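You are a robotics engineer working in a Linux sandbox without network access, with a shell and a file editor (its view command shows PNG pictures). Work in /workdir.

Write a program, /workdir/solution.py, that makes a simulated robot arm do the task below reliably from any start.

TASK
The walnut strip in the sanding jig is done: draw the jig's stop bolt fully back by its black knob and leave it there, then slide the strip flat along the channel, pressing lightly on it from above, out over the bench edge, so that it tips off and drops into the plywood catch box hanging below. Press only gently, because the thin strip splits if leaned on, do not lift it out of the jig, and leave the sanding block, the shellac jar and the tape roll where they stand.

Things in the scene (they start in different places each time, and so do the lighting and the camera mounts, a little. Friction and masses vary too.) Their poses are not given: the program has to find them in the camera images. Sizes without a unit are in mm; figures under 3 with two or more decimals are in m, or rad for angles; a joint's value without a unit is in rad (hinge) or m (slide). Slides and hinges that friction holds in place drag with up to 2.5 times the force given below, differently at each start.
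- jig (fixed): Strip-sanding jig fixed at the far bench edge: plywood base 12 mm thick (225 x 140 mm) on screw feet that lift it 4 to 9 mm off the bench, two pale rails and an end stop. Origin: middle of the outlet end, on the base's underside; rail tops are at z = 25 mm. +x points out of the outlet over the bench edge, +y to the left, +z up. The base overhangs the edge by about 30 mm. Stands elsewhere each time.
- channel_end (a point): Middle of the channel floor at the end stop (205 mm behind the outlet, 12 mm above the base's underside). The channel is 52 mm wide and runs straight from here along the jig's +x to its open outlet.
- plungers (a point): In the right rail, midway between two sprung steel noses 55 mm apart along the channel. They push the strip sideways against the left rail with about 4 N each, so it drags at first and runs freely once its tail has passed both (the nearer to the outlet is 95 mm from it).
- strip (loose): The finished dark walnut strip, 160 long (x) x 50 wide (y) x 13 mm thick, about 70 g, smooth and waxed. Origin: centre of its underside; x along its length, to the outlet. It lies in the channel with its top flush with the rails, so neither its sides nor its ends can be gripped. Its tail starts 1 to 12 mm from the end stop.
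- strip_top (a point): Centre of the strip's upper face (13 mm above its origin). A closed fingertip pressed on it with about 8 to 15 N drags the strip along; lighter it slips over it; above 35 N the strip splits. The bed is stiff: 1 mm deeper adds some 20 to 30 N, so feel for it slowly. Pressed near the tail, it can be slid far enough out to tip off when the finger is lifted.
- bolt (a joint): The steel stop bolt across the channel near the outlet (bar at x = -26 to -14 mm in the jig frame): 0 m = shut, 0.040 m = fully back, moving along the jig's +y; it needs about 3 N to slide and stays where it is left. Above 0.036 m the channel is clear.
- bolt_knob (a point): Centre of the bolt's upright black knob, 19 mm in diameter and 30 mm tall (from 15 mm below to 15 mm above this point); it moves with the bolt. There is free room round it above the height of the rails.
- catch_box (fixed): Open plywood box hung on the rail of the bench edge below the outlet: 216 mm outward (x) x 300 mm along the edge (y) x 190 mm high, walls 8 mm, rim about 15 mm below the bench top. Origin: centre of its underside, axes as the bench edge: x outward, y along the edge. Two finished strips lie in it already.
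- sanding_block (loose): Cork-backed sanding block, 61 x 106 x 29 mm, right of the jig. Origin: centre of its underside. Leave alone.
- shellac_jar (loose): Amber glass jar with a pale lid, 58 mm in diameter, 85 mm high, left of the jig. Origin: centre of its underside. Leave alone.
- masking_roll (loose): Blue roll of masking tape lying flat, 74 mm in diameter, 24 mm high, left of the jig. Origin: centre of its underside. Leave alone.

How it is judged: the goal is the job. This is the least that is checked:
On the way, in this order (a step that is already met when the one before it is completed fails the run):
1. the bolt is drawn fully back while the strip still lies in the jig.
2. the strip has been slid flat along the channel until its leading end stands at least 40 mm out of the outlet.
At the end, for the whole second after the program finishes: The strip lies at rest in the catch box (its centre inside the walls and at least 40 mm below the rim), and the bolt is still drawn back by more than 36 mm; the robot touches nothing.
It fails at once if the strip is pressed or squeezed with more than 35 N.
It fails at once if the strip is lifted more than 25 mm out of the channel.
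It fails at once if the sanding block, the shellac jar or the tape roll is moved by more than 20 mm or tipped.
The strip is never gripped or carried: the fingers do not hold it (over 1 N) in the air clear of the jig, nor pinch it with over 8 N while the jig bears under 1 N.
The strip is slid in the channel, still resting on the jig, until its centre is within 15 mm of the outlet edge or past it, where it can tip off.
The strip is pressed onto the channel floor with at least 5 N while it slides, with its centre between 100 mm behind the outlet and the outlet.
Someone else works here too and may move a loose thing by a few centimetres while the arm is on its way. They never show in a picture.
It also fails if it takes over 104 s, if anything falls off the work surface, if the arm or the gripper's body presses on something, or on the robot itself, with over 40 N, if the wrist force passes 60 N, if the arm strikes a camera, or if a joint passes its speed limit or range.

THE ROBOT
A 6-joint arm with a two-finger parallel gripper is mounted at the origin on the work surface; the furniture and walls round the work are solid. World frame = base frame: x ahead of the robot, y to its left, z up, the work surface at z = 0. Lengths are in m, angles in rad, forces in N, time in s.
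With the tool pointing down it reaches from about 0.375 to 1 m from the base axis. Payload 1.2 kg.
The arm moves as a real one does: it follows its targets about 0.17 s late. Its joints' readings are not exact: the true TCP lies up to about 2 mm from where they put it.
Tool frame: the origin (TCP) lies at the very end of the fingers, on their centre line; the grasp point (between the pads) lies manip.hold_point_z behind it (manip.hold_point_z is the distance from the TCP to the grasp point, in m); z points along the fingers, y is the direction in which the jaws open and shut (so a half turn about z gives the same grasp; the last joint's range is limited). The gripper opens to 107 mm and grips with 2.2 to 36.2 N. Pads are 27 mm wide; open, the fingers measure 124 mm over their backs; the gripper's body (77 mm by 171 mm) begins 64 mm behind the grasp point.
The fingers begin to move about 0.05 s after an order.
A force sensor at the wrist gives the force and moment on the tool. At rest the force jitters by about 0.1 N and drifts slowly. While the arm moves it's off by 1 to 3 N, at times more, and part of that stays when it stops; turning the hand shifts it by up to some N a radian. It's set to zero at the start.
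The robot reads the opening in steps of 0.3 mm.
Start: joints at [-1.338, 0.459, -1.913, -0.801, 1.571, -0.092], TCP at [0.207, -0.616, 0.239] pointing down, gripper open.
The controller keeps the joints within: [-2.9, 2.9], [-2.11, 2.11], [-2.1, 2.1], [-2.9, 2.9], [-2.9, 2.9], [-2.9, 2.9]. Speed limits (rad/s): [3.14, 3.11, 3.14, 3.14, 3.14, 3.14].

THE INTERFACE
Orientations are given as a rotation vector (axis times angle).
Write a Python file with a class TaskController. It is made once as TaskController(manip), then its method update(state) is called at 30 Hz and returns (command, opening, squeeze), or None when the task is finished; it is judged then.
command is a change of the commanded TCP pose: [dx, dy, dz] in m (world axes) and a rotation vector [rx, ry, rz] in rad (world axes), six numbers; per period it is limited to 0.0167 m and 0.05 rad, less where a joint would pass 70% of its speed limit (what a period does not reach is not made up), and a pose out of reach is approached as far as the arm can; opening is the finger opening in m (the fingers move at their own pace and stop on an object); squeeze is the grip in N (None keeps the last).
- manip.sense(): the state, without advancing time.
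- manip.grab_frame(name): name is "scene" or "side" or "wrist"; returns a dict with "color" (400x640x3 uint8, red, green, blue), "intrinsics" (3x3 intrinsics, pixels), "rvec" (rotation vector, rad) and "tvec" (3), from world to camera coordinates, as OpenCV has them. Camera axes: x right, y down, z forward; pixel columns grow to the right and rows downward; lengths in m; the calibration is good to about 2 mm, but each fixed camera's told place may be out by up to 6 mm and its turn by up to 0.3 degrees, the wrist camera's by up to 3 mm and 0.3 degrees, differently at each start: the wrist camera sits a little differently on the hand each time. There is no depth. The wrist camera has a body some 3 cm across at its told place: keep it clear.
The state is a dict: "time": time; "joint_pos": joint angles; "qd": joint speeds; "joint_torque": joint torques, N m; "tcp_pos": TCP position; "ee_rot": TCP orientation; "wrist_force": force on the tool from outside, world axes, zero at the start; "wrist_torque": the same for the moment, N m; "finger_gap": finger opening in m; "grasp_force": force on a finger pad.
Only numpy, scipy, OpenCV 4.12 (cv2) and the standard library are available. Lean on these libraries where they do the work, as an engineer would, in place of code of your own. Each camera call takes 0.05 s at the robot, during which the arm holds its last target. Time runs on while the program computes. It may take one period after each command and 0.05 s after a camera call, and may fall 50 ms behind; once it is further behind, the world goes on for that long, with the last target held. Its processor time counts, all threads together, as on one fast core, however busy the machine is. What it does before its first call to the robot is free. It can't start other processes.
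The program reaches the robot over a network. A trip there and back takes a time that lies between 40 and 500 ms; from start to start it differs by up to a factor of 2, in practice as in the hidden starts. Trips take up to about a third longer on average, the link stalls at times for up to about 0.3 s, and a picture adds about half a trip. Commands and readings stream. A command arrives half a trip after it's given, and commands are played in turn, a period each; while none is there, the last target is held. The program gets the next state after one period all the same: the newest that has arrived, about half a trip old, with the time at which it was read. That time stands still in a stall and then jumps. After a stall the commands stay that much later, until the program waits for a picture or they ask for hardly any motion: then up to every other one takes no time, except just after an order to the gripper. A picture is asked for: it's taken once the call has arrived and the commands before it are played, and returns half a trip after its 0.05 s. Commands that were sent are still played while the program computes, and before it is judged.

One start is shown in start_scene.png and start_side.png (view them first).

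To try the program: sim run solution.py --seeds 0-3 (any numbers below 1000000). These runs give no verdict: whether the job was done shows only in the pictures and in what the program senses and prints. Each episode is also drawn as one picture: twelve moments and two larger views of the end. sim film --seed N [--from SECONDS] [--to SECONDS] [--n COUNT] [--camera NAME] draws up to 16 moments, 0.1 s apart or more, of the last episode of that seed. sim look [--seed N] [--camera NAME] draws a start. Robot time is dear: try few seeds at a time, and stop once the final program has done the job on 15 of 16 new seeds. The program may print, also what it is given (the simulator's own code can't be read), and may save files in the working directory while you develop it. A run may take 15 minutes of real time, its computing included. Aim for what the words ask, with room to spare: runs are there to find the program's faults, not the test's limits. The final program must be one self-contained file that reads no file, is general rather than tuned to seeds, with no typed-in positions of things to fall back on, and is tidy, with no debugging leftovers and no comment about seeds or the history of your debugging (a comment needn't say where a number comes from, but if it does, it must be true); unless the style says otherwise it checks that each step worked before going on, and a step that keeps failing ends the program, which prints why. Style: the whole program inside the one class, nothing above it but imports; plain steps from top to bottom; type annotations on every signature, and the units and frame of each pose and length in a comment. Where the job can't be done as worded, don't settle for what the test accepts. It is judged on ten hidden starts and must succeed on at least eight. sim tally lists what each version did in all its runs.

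View /workdir/start_scene.png

View /workdir/start_side.png

```bash
cd /workdir; ls -la; sim --help; sim run --help; sim look --help; sim film --help; nproc; python3 -V
```

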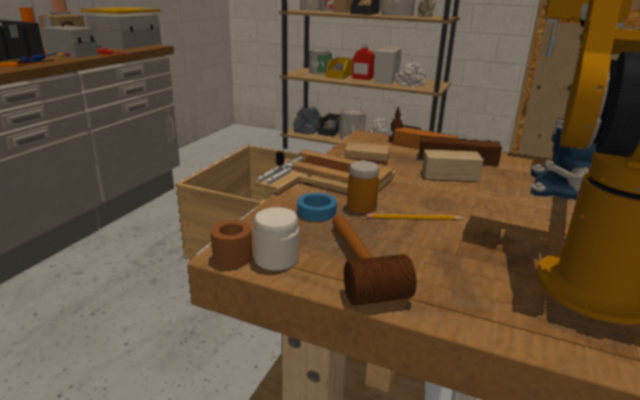

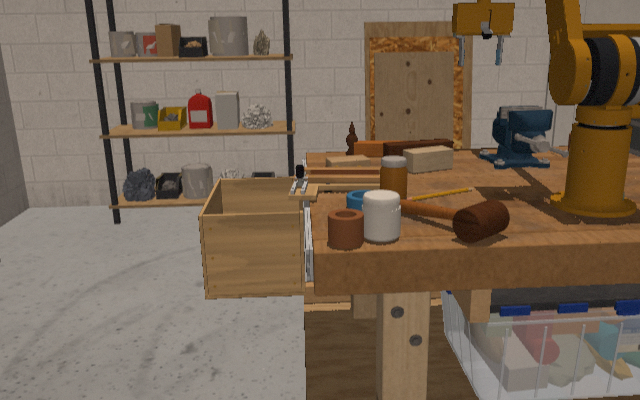

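```text
total 708
drwxr-xr-x  3 agent agent   4096 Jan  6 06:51 .
drwxr-xr-x 23 root  root    4096 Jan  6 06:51 ..
drwxr-xr-x  2 agent agent   4096 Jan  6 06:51 pics
-rw-r--r--  1 agent agent 315784 Jan  1  1970 start_scene.png
-rw-r--r--  1 agent agent 392949 Jan  1  1970 start_side.png
usage: sim [-h] {run,look,film,tally} ...

positional arguments:
  {run,look,film,tally}

options:
  -h, --help            show this help message and exit
usage: sim run [-h] [--seeds SEEDS] [--film] program

positional arguments:
  program

options:
  -h, --help     show this help message and exit
  --seeds SEEDS
  --film
usage: sim look [-h] [--seed SEED] [--camera CAMERA]

options:
  -h, --help       show this help message and exit
  --seed SEED
  --camera CAMERA
usage: sim film [-h] [--seed SEED] [--from START] [--to STOP] [--n N]
                [--camera CAMERA]

options:
  -h, --help       show this help message and exit
  --seed SEED
  --from START
  --to STOP
  --n N
  --camera CAMERA
4
Python 3.13.15
```

```bash
cd /workdir; for s in 0 1 2; do sim look --seed $s; done; sim look --seed 0 --camera wrist; ls pics; sim tally
```

```text
picture: /workdir/pics/look_1.png
picture: /workdir/pics/look_2.png
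picture: /workdir/pics/look_3.png
picture: /workdir/pics/look_4.png
look_1.png
look_2.png
look_3.png
look_4.png
no runs yet
```

View /workdir/pics/look_1.png

View /workdir/pics/look_2.png

View /workdir/pics/look_3.png

View /workdir/pics/look_4.png

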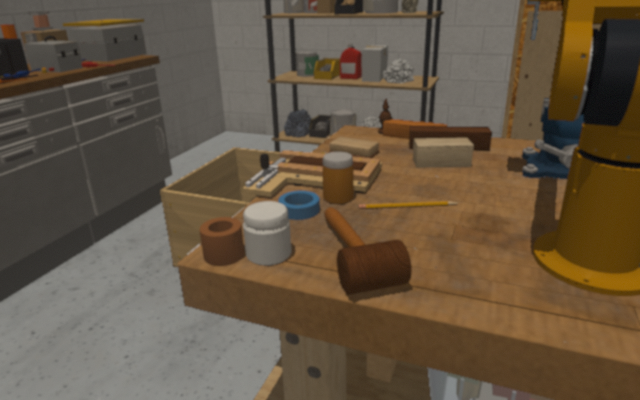

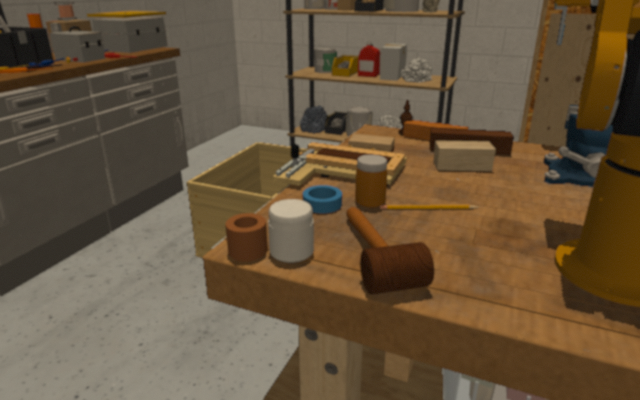

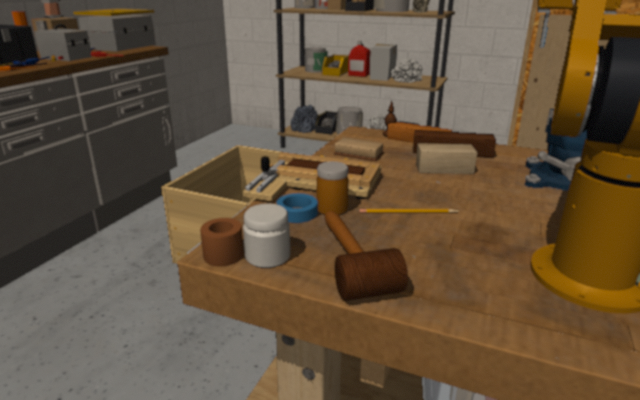

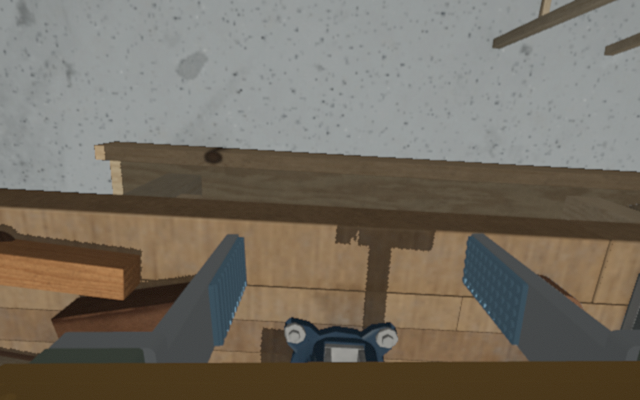

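```bash
cd /workdir; mkdir -p dev; cat > dev/p0.py <<'E'
import numpy as np, cv2, pickle
from scipy.spatial.transform import Rotation as R
class TaskController:
    def __init__(s,m):
        s.m=m
        np.set_printoptions(precision=4,suppress=True)
        st=m.sense(); print(st, m.hold_point_z, [a for a in dir(m) if a[0]!='_'])
        Rt=R.from_rotvec(st['ee_rot']).as_matrix(); print(Rt)
        d={}
        for n in ('scene','side','wrist'):
            f=m.grab_frame(n); d[n]=f
            Rc=R.from_rotvec(np.ravel(f['rvec'])).as_matrix(); C=-Rc.T@np.ravel(f['tvec'])
            print(n,f.keys(),f['intrinsics'],C,Rc, m.sense()['time'])
        print(Rt.T@(C-st['tcp_pos']),Rt.T@Rc.T)
        pickle.dump(d,open('dev/p0.pkl','wb'))
    def update(s,st): return None
E
sim run dev/p0.py --seeds 0; ls dev
```

```text
seed 0: ran (2.68 s)
  peaks (forces smoothed over 0.04 s; joint_speed as a share of its limit): {'wrist_N': 0.05, 'joint_speed': 0.0}
  printed:
    {'time': 0.0, 'joint_pos': array([-1.3384,  0.4591, -1.9129, -0.8   ,  1.5708, -0.0925]), 'qd': array([ 0.0007, -0.0002, -0.0009, -0.0005, -0.0011, -0.0002]), 'joint_torque': array([  0.0381, -20.7516,   8.9403,  -2.0005,  -0.0055,   0.0186]), 'tcp_pos': array([ 0.2074, -0.6159,  0.238 ]), 'ee_rot': array([-2.5508,  1.8325,  0.0014]), 'wrist_force': array([0., 0., 0.]), 'wrist_torque': array([-0.0001, -0.0012,  0.0007]), 'grasp_force': 0.0, 'finger_gap': 0.10670400000000001} 0.0115 ['IKError', 'grab_frame', 'hold_point_z', 'sense']
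    [[ 0.3192 -0.9477 -0.0003]
     [-0.9477 -0.3192  0.0011]
     [-0.0012 -0.0001 -1.    ]]
    scene dict_keys(['color', 'intrinsics', 'rvec', 'tvec']) [[462.9369   0.     320.86  ]
     [  0.     462.9369 187.9382]
     [  0.       0.       1.    ]] [-0.0287  0.6755  0.3731] [[-0.8084 -0.5882 -0.0242]
     [-0.2202  0.3403 -0.9142]
     [ 0.5459 -0.7337 -0.4046]] 0.3083
    side dict_keys(['color', 'intrinsics', 'rvec', 'tvec']) [[560.3327   0.     333.4447]
     [  0.     560.3327 198.0613]
     [  0.       0.       1.    ]] [0.2679 1.1756 0.3365] [[-0.9767 -0.214  -0.0139]
     [-0.0473  0.278  -0.9594]
     [ 0.2091 -0.9364 -0.2816]] 0.7917
    wrist dict_keys(['color', 'intrinsics', 'rvec', 'tvec']) [[347.4992   0.     320.3389]
     [  0.     347.4992 196.2554]
     [  0.       0.       1.    ]] [ 0.2442 -0.6815  0.3953] [[-0.9479 -0.3186 -0.0003]
     [-0.3071  0.9135  0.267 ]
     [-0.0848  0.2531 -0.9637]] 1.2
    [ 0.0737 -0.014  -0.1573] [[-0.0006 -0.964  -0.2658]
     [ 1.     -0.0006 -0.0003]
     [ 0.0002 -0.2658  0.964 ]]
1 run
p0.pkl
p0.py
```

```bash
cd /workdir; cat > dev/p1.py <<'E'
import numpy as np, cv2, pickle, glob
from scipy.spatial.transform import Rotation as R
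class TaskController:
    def __init__(s,m):
        s.m=m; s.g=None; s.op=0.107
        np.set_printoptions(precision=4,suppress=True)
    def update(s,st):
        s.st=st
        if s.g is None:
            s.p=st['tcp_pos'].copy(); s.r=R.from_rotvec(st['ee_rot']); s.g=s.run()
        return next(s.g,None)
    def step(s,p,r):
        c=np.r_[p-s.p,(r*s.r.inv()).as_rotvec()]; s.p=p; s.r=r
        return c,s.op,None
    def move(s,p,yaw,T):
        r=R.from_euler('z',yaw)*R.from_euler('x',np.pi)
        p0,r0=s.p,s.r; d=(r*r0.inv()).as_rotvec(); n=int(T*30)
        for i in range(1,n+1):
            u=i/n; u=u*u*(3-2*u)
            yield s.step(p0+(np.array(p)-p0)*u,R.from_rotvec(d*u)*r0)
        for i in range(25): yield s.step(s.p,s.r)
    def run(s):
        out=[]
        for n in ('scene','side'): out.append((n,s.m.grab_frame(n),s.st))
        for p,yaw,T in [((0.5,-0.3,0.28),-0.5,2),((0.5,0,0.25),0,2),((0.5,0.0,0.13),0,1.2),((0.5,0.08,0.13),0,1),((0.5,-0.08,0.13),0,1.2)]:
            yield from s.move(p,yaw,T)
            out.append(('wrist',s.m.grab_frame('wrist'),s.st))
            print(s.st['time'],s.p,s.st['tcp_pos'],s.st['joint_pos'],s.st['wrist_force'])
        k=len(glob.glob('dev/d1_*.pkl'))
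        pickle.dump(out,open(f'dev/d1_{k}.pkl','wb'))
E
sim run dev/p1.py --seeds 0; python3 -c "
import pickle,cv2,numpy as np
o=pickle.load(open('dev/d1_0.pkl','rb'))
im=[f['color'][...,::-1] for n,f,s in o if n=='wrist'][1:]
cv2.imwrite('dev/v.png',np.vstack([np.hstack(im[:2]),np.hstack(im[2:])]))
cv2.imwrite('dev/v2.png',cv2.resize(im[1],None,fx=2.5,fy=2.5,interpolation=cv2.INTER_CUBIC))"
```

View /workdir/dev/v.png

View /workdir/dev/v2.png

```text
seed 0: ran (16.11 s)
  peaks (forces smoothed over 0.04 s; joint_speed as a share of its limit): {'wrist_N': 0.83, 'joint_speed': 0.17}
  printed:
    3.6083 [ 0.5  -0.3   0.28] [ 0.4998 -0.3005  0.2805] [-0.6443  0.2961 -2.0351 -0.7616  1.5709 -0.1436] [-2.646  -0.277  -0.2555]
    6.9417 [0.5  0.   0.25] [ 0.546  -0.0141  0.2799] [-0.1349  0.2426 -2.0986 -0.7364  1.5686 -0.1343] [-3.5045 -1.4098  0.0496]
    9.3667 [0.5  0.   0.13] [ 0.5839 -0.0148  0.1776] [-0.1267  0.476  -2.0986 -0.9414  1.5669 -0.1265] [-3.2275 -1.6203  0.137 ]
    11.6833 [0.5  0.08 0.13] [0.5791 0.0652 0.174 ] [ 0.0072  0.4809 -2.0986 -0.9363  1.5758  0.0075] [-3.3354 -1.4696  0.4738]
    14.15 [ 0.5  -0.08  0.13] [ 0.582  -0.0941  0.1758] [-0.2574  0.4861 -2.0826 -0.9319  1.558  -0.2577] [-3.6623 -0.9862  0.3166]
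seed 0 drawn, picture: /workdir/pics/film_2_0.png
1 run
```

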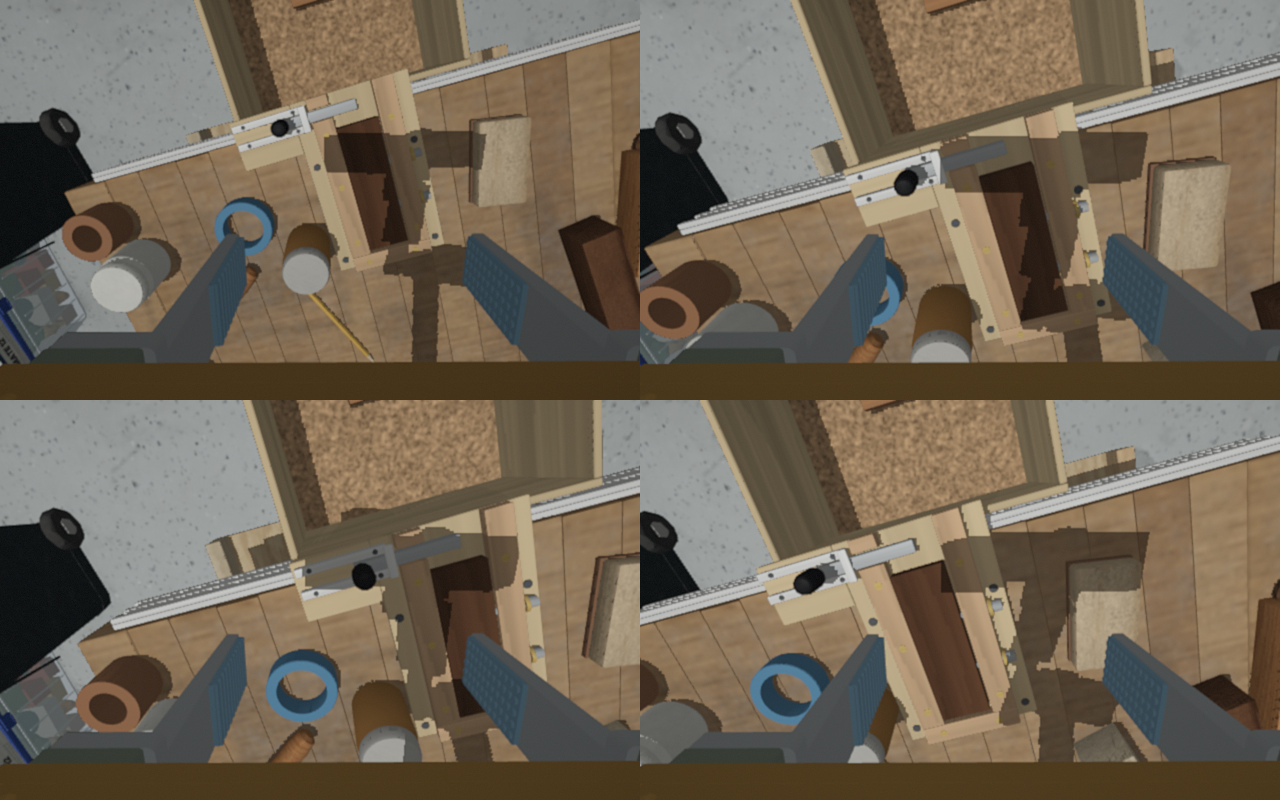

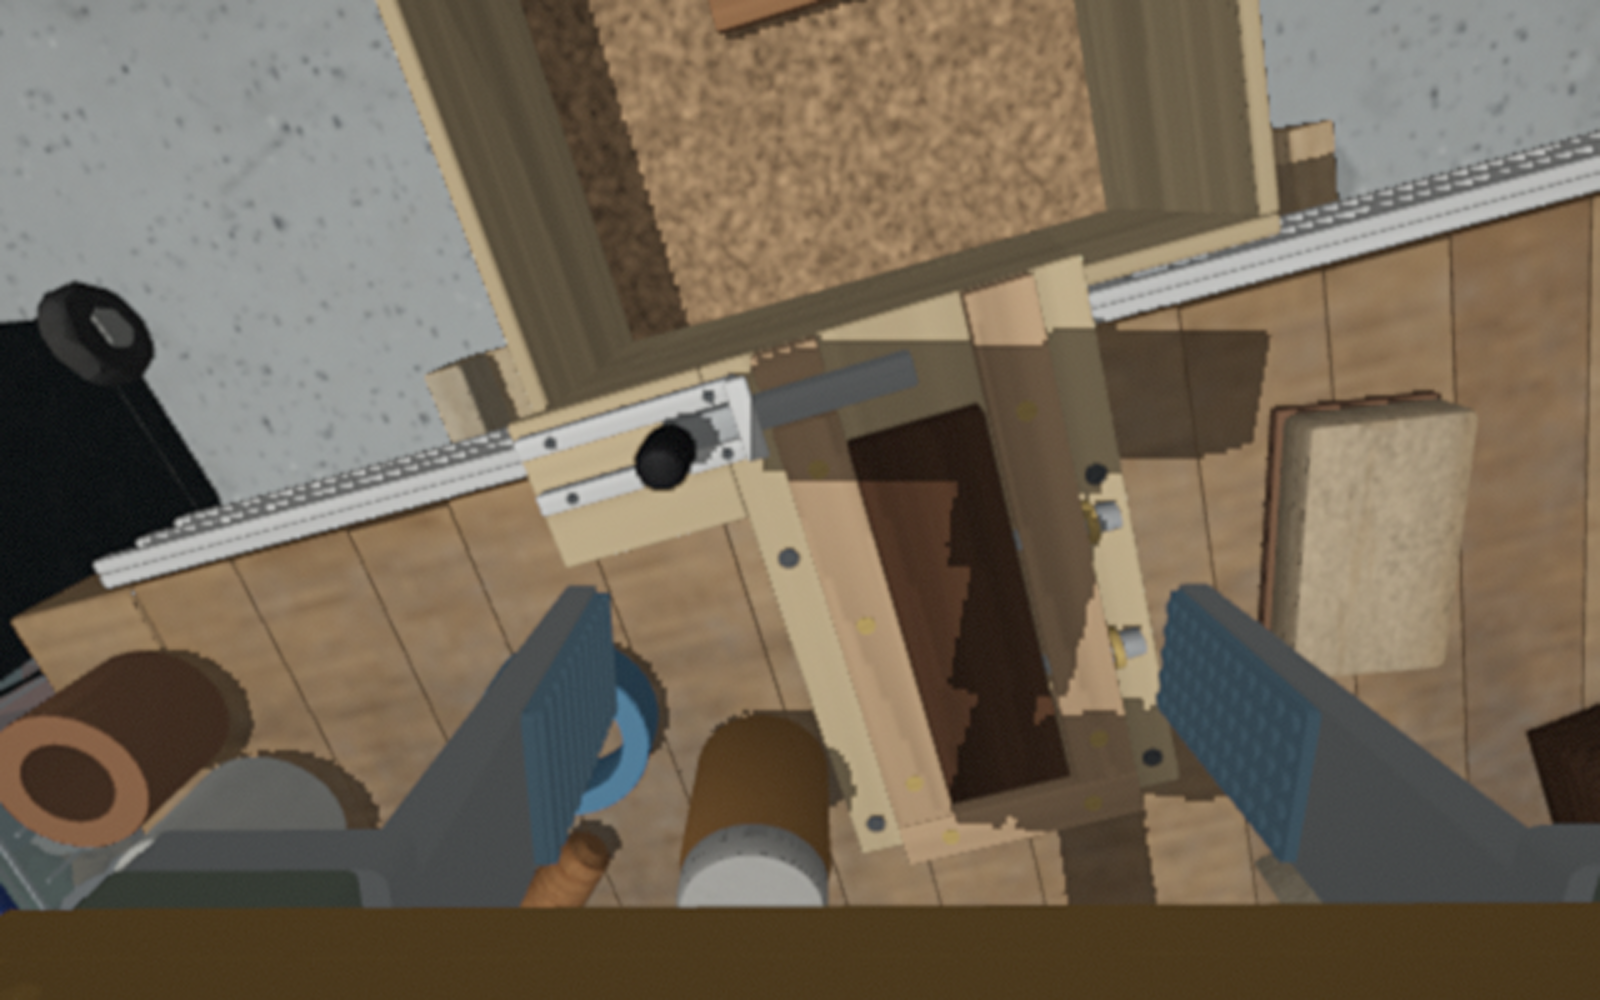

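View /workdir/pics/film_2_0.png

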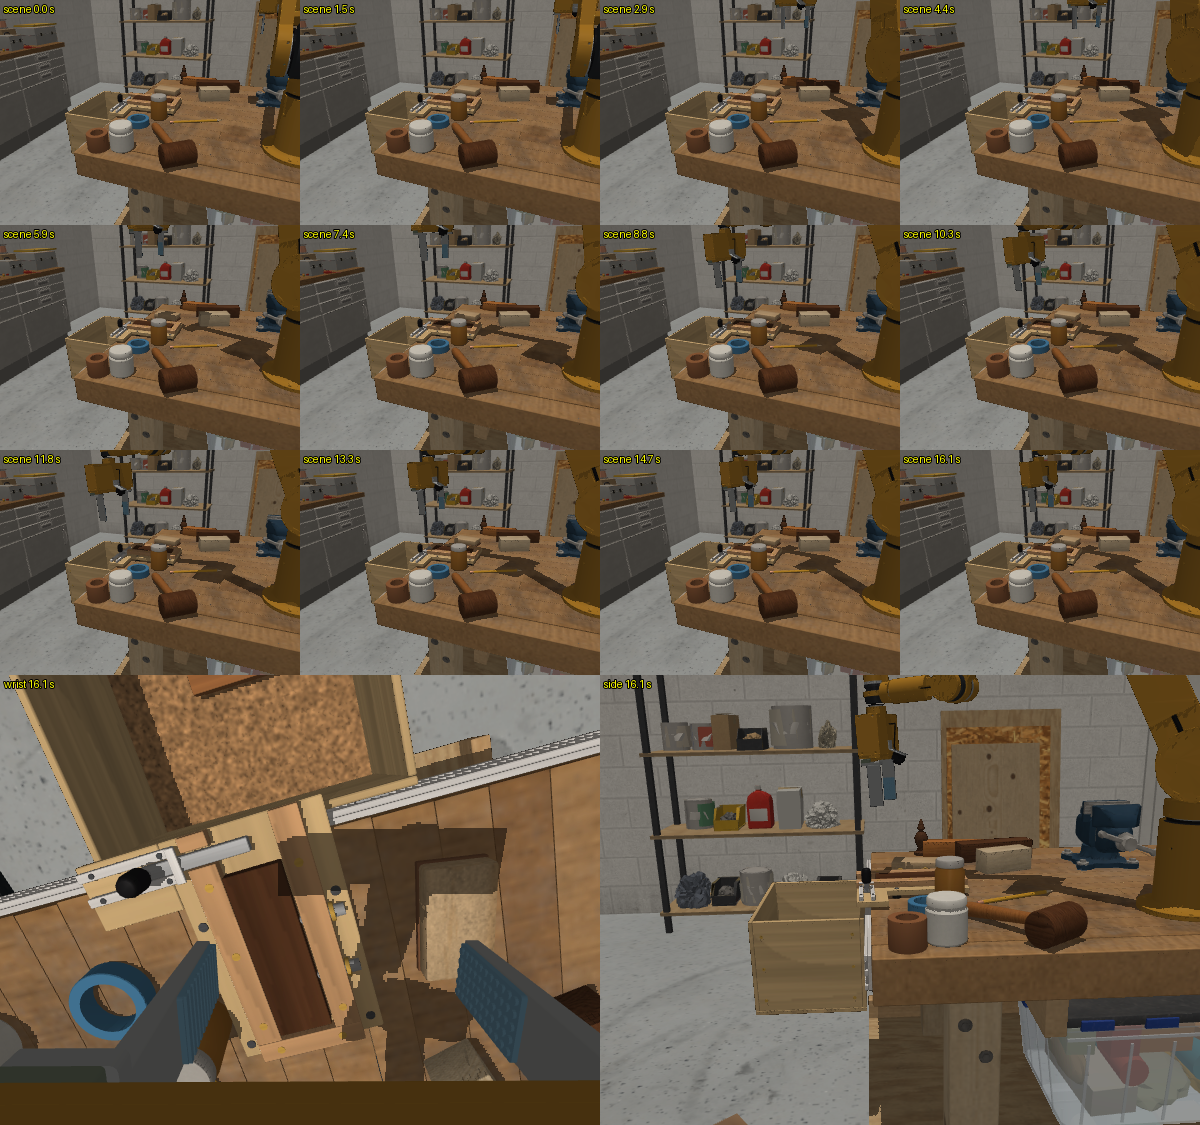

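```bash
cd /workdir; cat > dev/p2.py <<'E'
import numpy as np, cv2, pickle, glob
from scipy.spatial.transform import Rotation as R
class TaskController:
    def __init__(s,m):
        s.m=m; s.g=None; s.op=0.107; s.log=[]
        np.set_printoptions(precision=4,suppress=True)
    def update(s,st):
        s.st=st; s.log.append(st)
        if s.g is None:
            s.p=st['tcp_pos'].copy(); s.r=R.from_rotvec(st['ee_rot']); s.g=s.run()
        return next(s.g,None)
    def step(s,p,r):
        c=np.r_[p-s.p,(r*s.r.inv()).as_rotvec()]; s.p=p; s.r=r
        return c,s.op,None
    def move(s,p,e,T):
        r=R.from_euler('ZYX',e)*R.from_euler('x',np.pi)
        p0,r0=s.p,s.r; d=(r*r0.inv()).as_rotvec(); n=int(T*30)
        for i in range(1,n+1):
            u=i/n; u=u*u*(3-2*u)
            yield s.step(p0+(np.array(p)-p0)*u,R.from_rotvec(d*u)*r0)
        for i in range(20): yield s.step(s.p,s.r)
    def run(s):
        out=[]
        for n in ('scene','side'): out.append((n,s.m.grab_frame(n),s.st))
        for p,e,T,op in [((0.55,-0.3,0.28),(-0.5,0,0),1.5,.107),((0.6,0,0.25),(0,0,0),1.5,.107),((0.5,0.0,0.15),(0,0.5,0),1.4,.107),((0.56,0.05,0.15),(0.2,0.3,0.3),1,0),((0.62,0.0,0.15),(0.2,0,0),1.0,0)]:
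            s.op=op
            yield from s.move(p,e,T)
            out.append(('wrist',s.m.grab_frame('wrist'),s.st))
            print(s.st['time'],s.p,s.st['tcp_pos'],s.st['joint_pos'],s.st['wrist_force'],s.st['finger_gap'])
        out.append(('side',s.m.grab_frame('side'),s.st))
        k=len(glob.glob('dev/d2_*.pkl'))
        pickle.dump((out,s.log),open(f'dev/d2_{k}.pkl','wb'))
E
sim run dev/p2.py --seeds 1; cat > dev/fitk.py <<'E'
import pickle,numpy as np,cv2
from scipy.spatial.transform import Rotation as R
from scipy.optimize import least_squares
np.set_printoptions(precision=4,suppress=True)
o,log=pickle.load(open('dev/d2_0.pkl','rb'))
im=[f['color'][...,::-1] for n,f,s in o][3:]
cv2.imwrite('dev/v.png',np.vstack([np.hstack(im[:2]),np.hstack(im[2:4])]))
log+= [s for n,f,s in pickle.load(open('dev/d1_0.pkl','rb'))]*10
Q=np.array([s['joint_pos'] for s in log]);P=np.array([s['tcp_pos'] for s in log]);O=R.from_rotvec([s['ee_rot'] for s in log])
def fr(Q):
    r1=R.from_euler('z',Q[:,0:1]); r2=r1*R.from_euler('y',Q[:,1:2]); r3=r2*R.from_euler('y',-Q[:,2:3]); r4=r3*R.from_euler('y',Q[:,3:4])
    return r1,r2,r3,r4
r1,r2,r3,r4=fr(Q)
for sg in (1,-1):
  r5=r4*R.from_euler('z',sg*(Q[:,4:5]-np.pi/2))
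  z=r5.inv().apply(O.apply([0,0,1])); print(sg,z.mean(0),z.std(0))
  if z.std(0).max()<.01: break
A=np.concatenate([np.tile(np.eye(3)[:,2:],(len(Q),1,1)),r1.as_matrix()[:,:,:2],r2.as_matrix()[:,:,[0,2]],r3.as_matrix()[:,:,[0,2]],r4.as_matrix()[:,:,2:],r5.as_matrix()[:,:,:1]],2)
x=np.linalg.lstsq(A.reshape(-1,A.shape[2]),P.ravel(),rcond=None)[0];print(x,np.abs(A@x-P).max(0))
E
python3 dev/fitk.py
```

View /workdir/dev/v.png

```text
seed 1: ran (15.23 s)
  peaks (forces smoothed over 0.04 s; joint_speed as a share of its limit): {'wrist_N': 0.92, 'joint_speed': 0.24}
  printed:
    3.05 [ 0.55 -0.3   0.28] [ 0.5493 -0.3007  0.2807] [-0.5967  0.3629 -1.9276 -0.7214  1.5708 -0.0956] [ 0.7364  1.2576 -0.0081] 0.10670400000000001
    5.7583 [0.6  0.   0.25] [ 0.5999 -0.0008  0.2506] [-0.1015  0.3675 -2.0308 -0.8287  1.5707 -0.1004] [ 0.5699  2.5983 -0.1129] 0.10670400000000001
    8.3 [0.5  0.   0.15] [ 0.5004 -0.0002  0.1509] [-0.0996  0.4869 -2.0247 -0.4458  1.5232 -0.0876] [ 1.1909  2.5876 -0.87  ] 0.10670400000000001
    10.5083 [0.56 0.05 0.15] [0.5598 0.0497 0.1506] [-0.0965  0.5302 -1.978  -0.5661  1.7718 -0.2882] [ 1.4506  2.392  -0.4087] 0.000608
    12.7667 [0.62 0.   0.15] [0.6199 0.0005 0.1506] [-0.0965  0.5697 -2.0663 -1.0651  1.572  -0.2969] [0.2168 2.6278 0.4538] 0.000608
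seed 1 drawn, picture: /workdir/pics/film_3_1.png
1 run
1 [ 1. -0.  0.] [0. 0. 0.]
[ 0.2636 -0.      0.06    0.      0.5184 -0.      0.3791  0.1538  0.2178] [0. 0. 0.]
```

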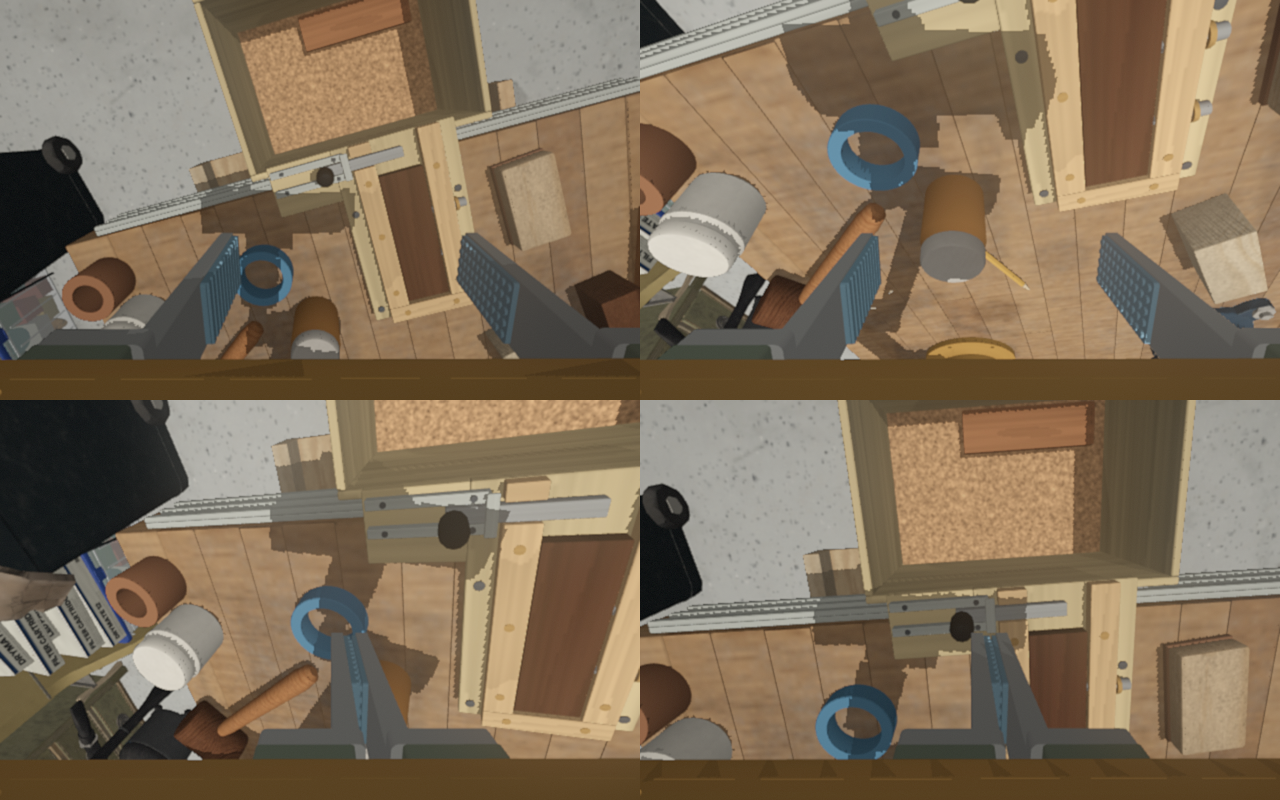

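```bash
cd /workdir; cat > dev/ortho.py <<'E'
import pickle,numpy as np,cv2
from scipy.spatial.transform import Rotation as R
def ortho(f,z,x0=0.72,y0=0.2,res=0.0005,h=720,w=720):
    Rc=R.from_rotvec(np.ravel(f['rvec'])).as_matrix();t=np.ravel(f['tvec']);K=f['intrinsics']
    M=np.array([[0,-res,x0],[-res,0,y0],[0,0,z]])
    H=K@(Rc@M+np.outer(t,[0,0,1]))
    return cv2.warpPerspective(f['color'][...,::-1],H,(w,h),flags=cv2.INTER_CUBIC|cv2.WARP_INVERSE_MAP)
if __name__=='__main__':
    a=pickle.load(open('dev/d1_0.pkl','rb'));b=pickle.load(open('dev/d2_0.pkl','rb'))[0]
    ims=[ortho(f,0.0315) for f in (a[4][1],a[6][1],b[3][1],b[6][1])]
    for im in ims:
        for k in range(0,720,100):
            cv2.putText(im,f'{0.72-k*.0005:.2f}',(0,k+5),0,.4,(0,0,255));cv2.putText(im,f'{0.2-k*.0005:.2f}',(k,712),0,.4,(0,0,255))
            for j in range(0,720,100): cv2.drawMarker(im,(k,j),(0,0,255),0,6)
    cv2.imwrite('dev/v.png',np.vstack([np.hstack(ims[:2]),np.hstack(ims[2:])]))
E
python3 dev/ortho.py; for s in 3 4 5 6 7 8 9 10; do sim look --seed $s --camera side; done; python3 -c "
import cv2,numpy as np
im=[cv2.resize(cv2.imread(f'pics/look_{i}.png')[110:270,190:490],None,fx=2,fy=2) for i in range(5,13)]
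cv2.imwrite('dev/v2.png',np.vstack([np.hstack(im[i:i+2]) for i in (0,2,4,6)]))"
```

View /workdir/dev/v.png

View /workdir/dev/v2.png

```text
picture: /workdir/pics/look_5.png
picture: /workdir/pics/look_6.png
picture: /workdir/pics/look_7.png
picture: /workdir/pics/look_8.png
picture: /workdir/pics/look_9.png
picture: /workdir/pics/look_10.png
picture: /workdir/pics/look_11.png
picture: /workdir/pics/look_12.png
```

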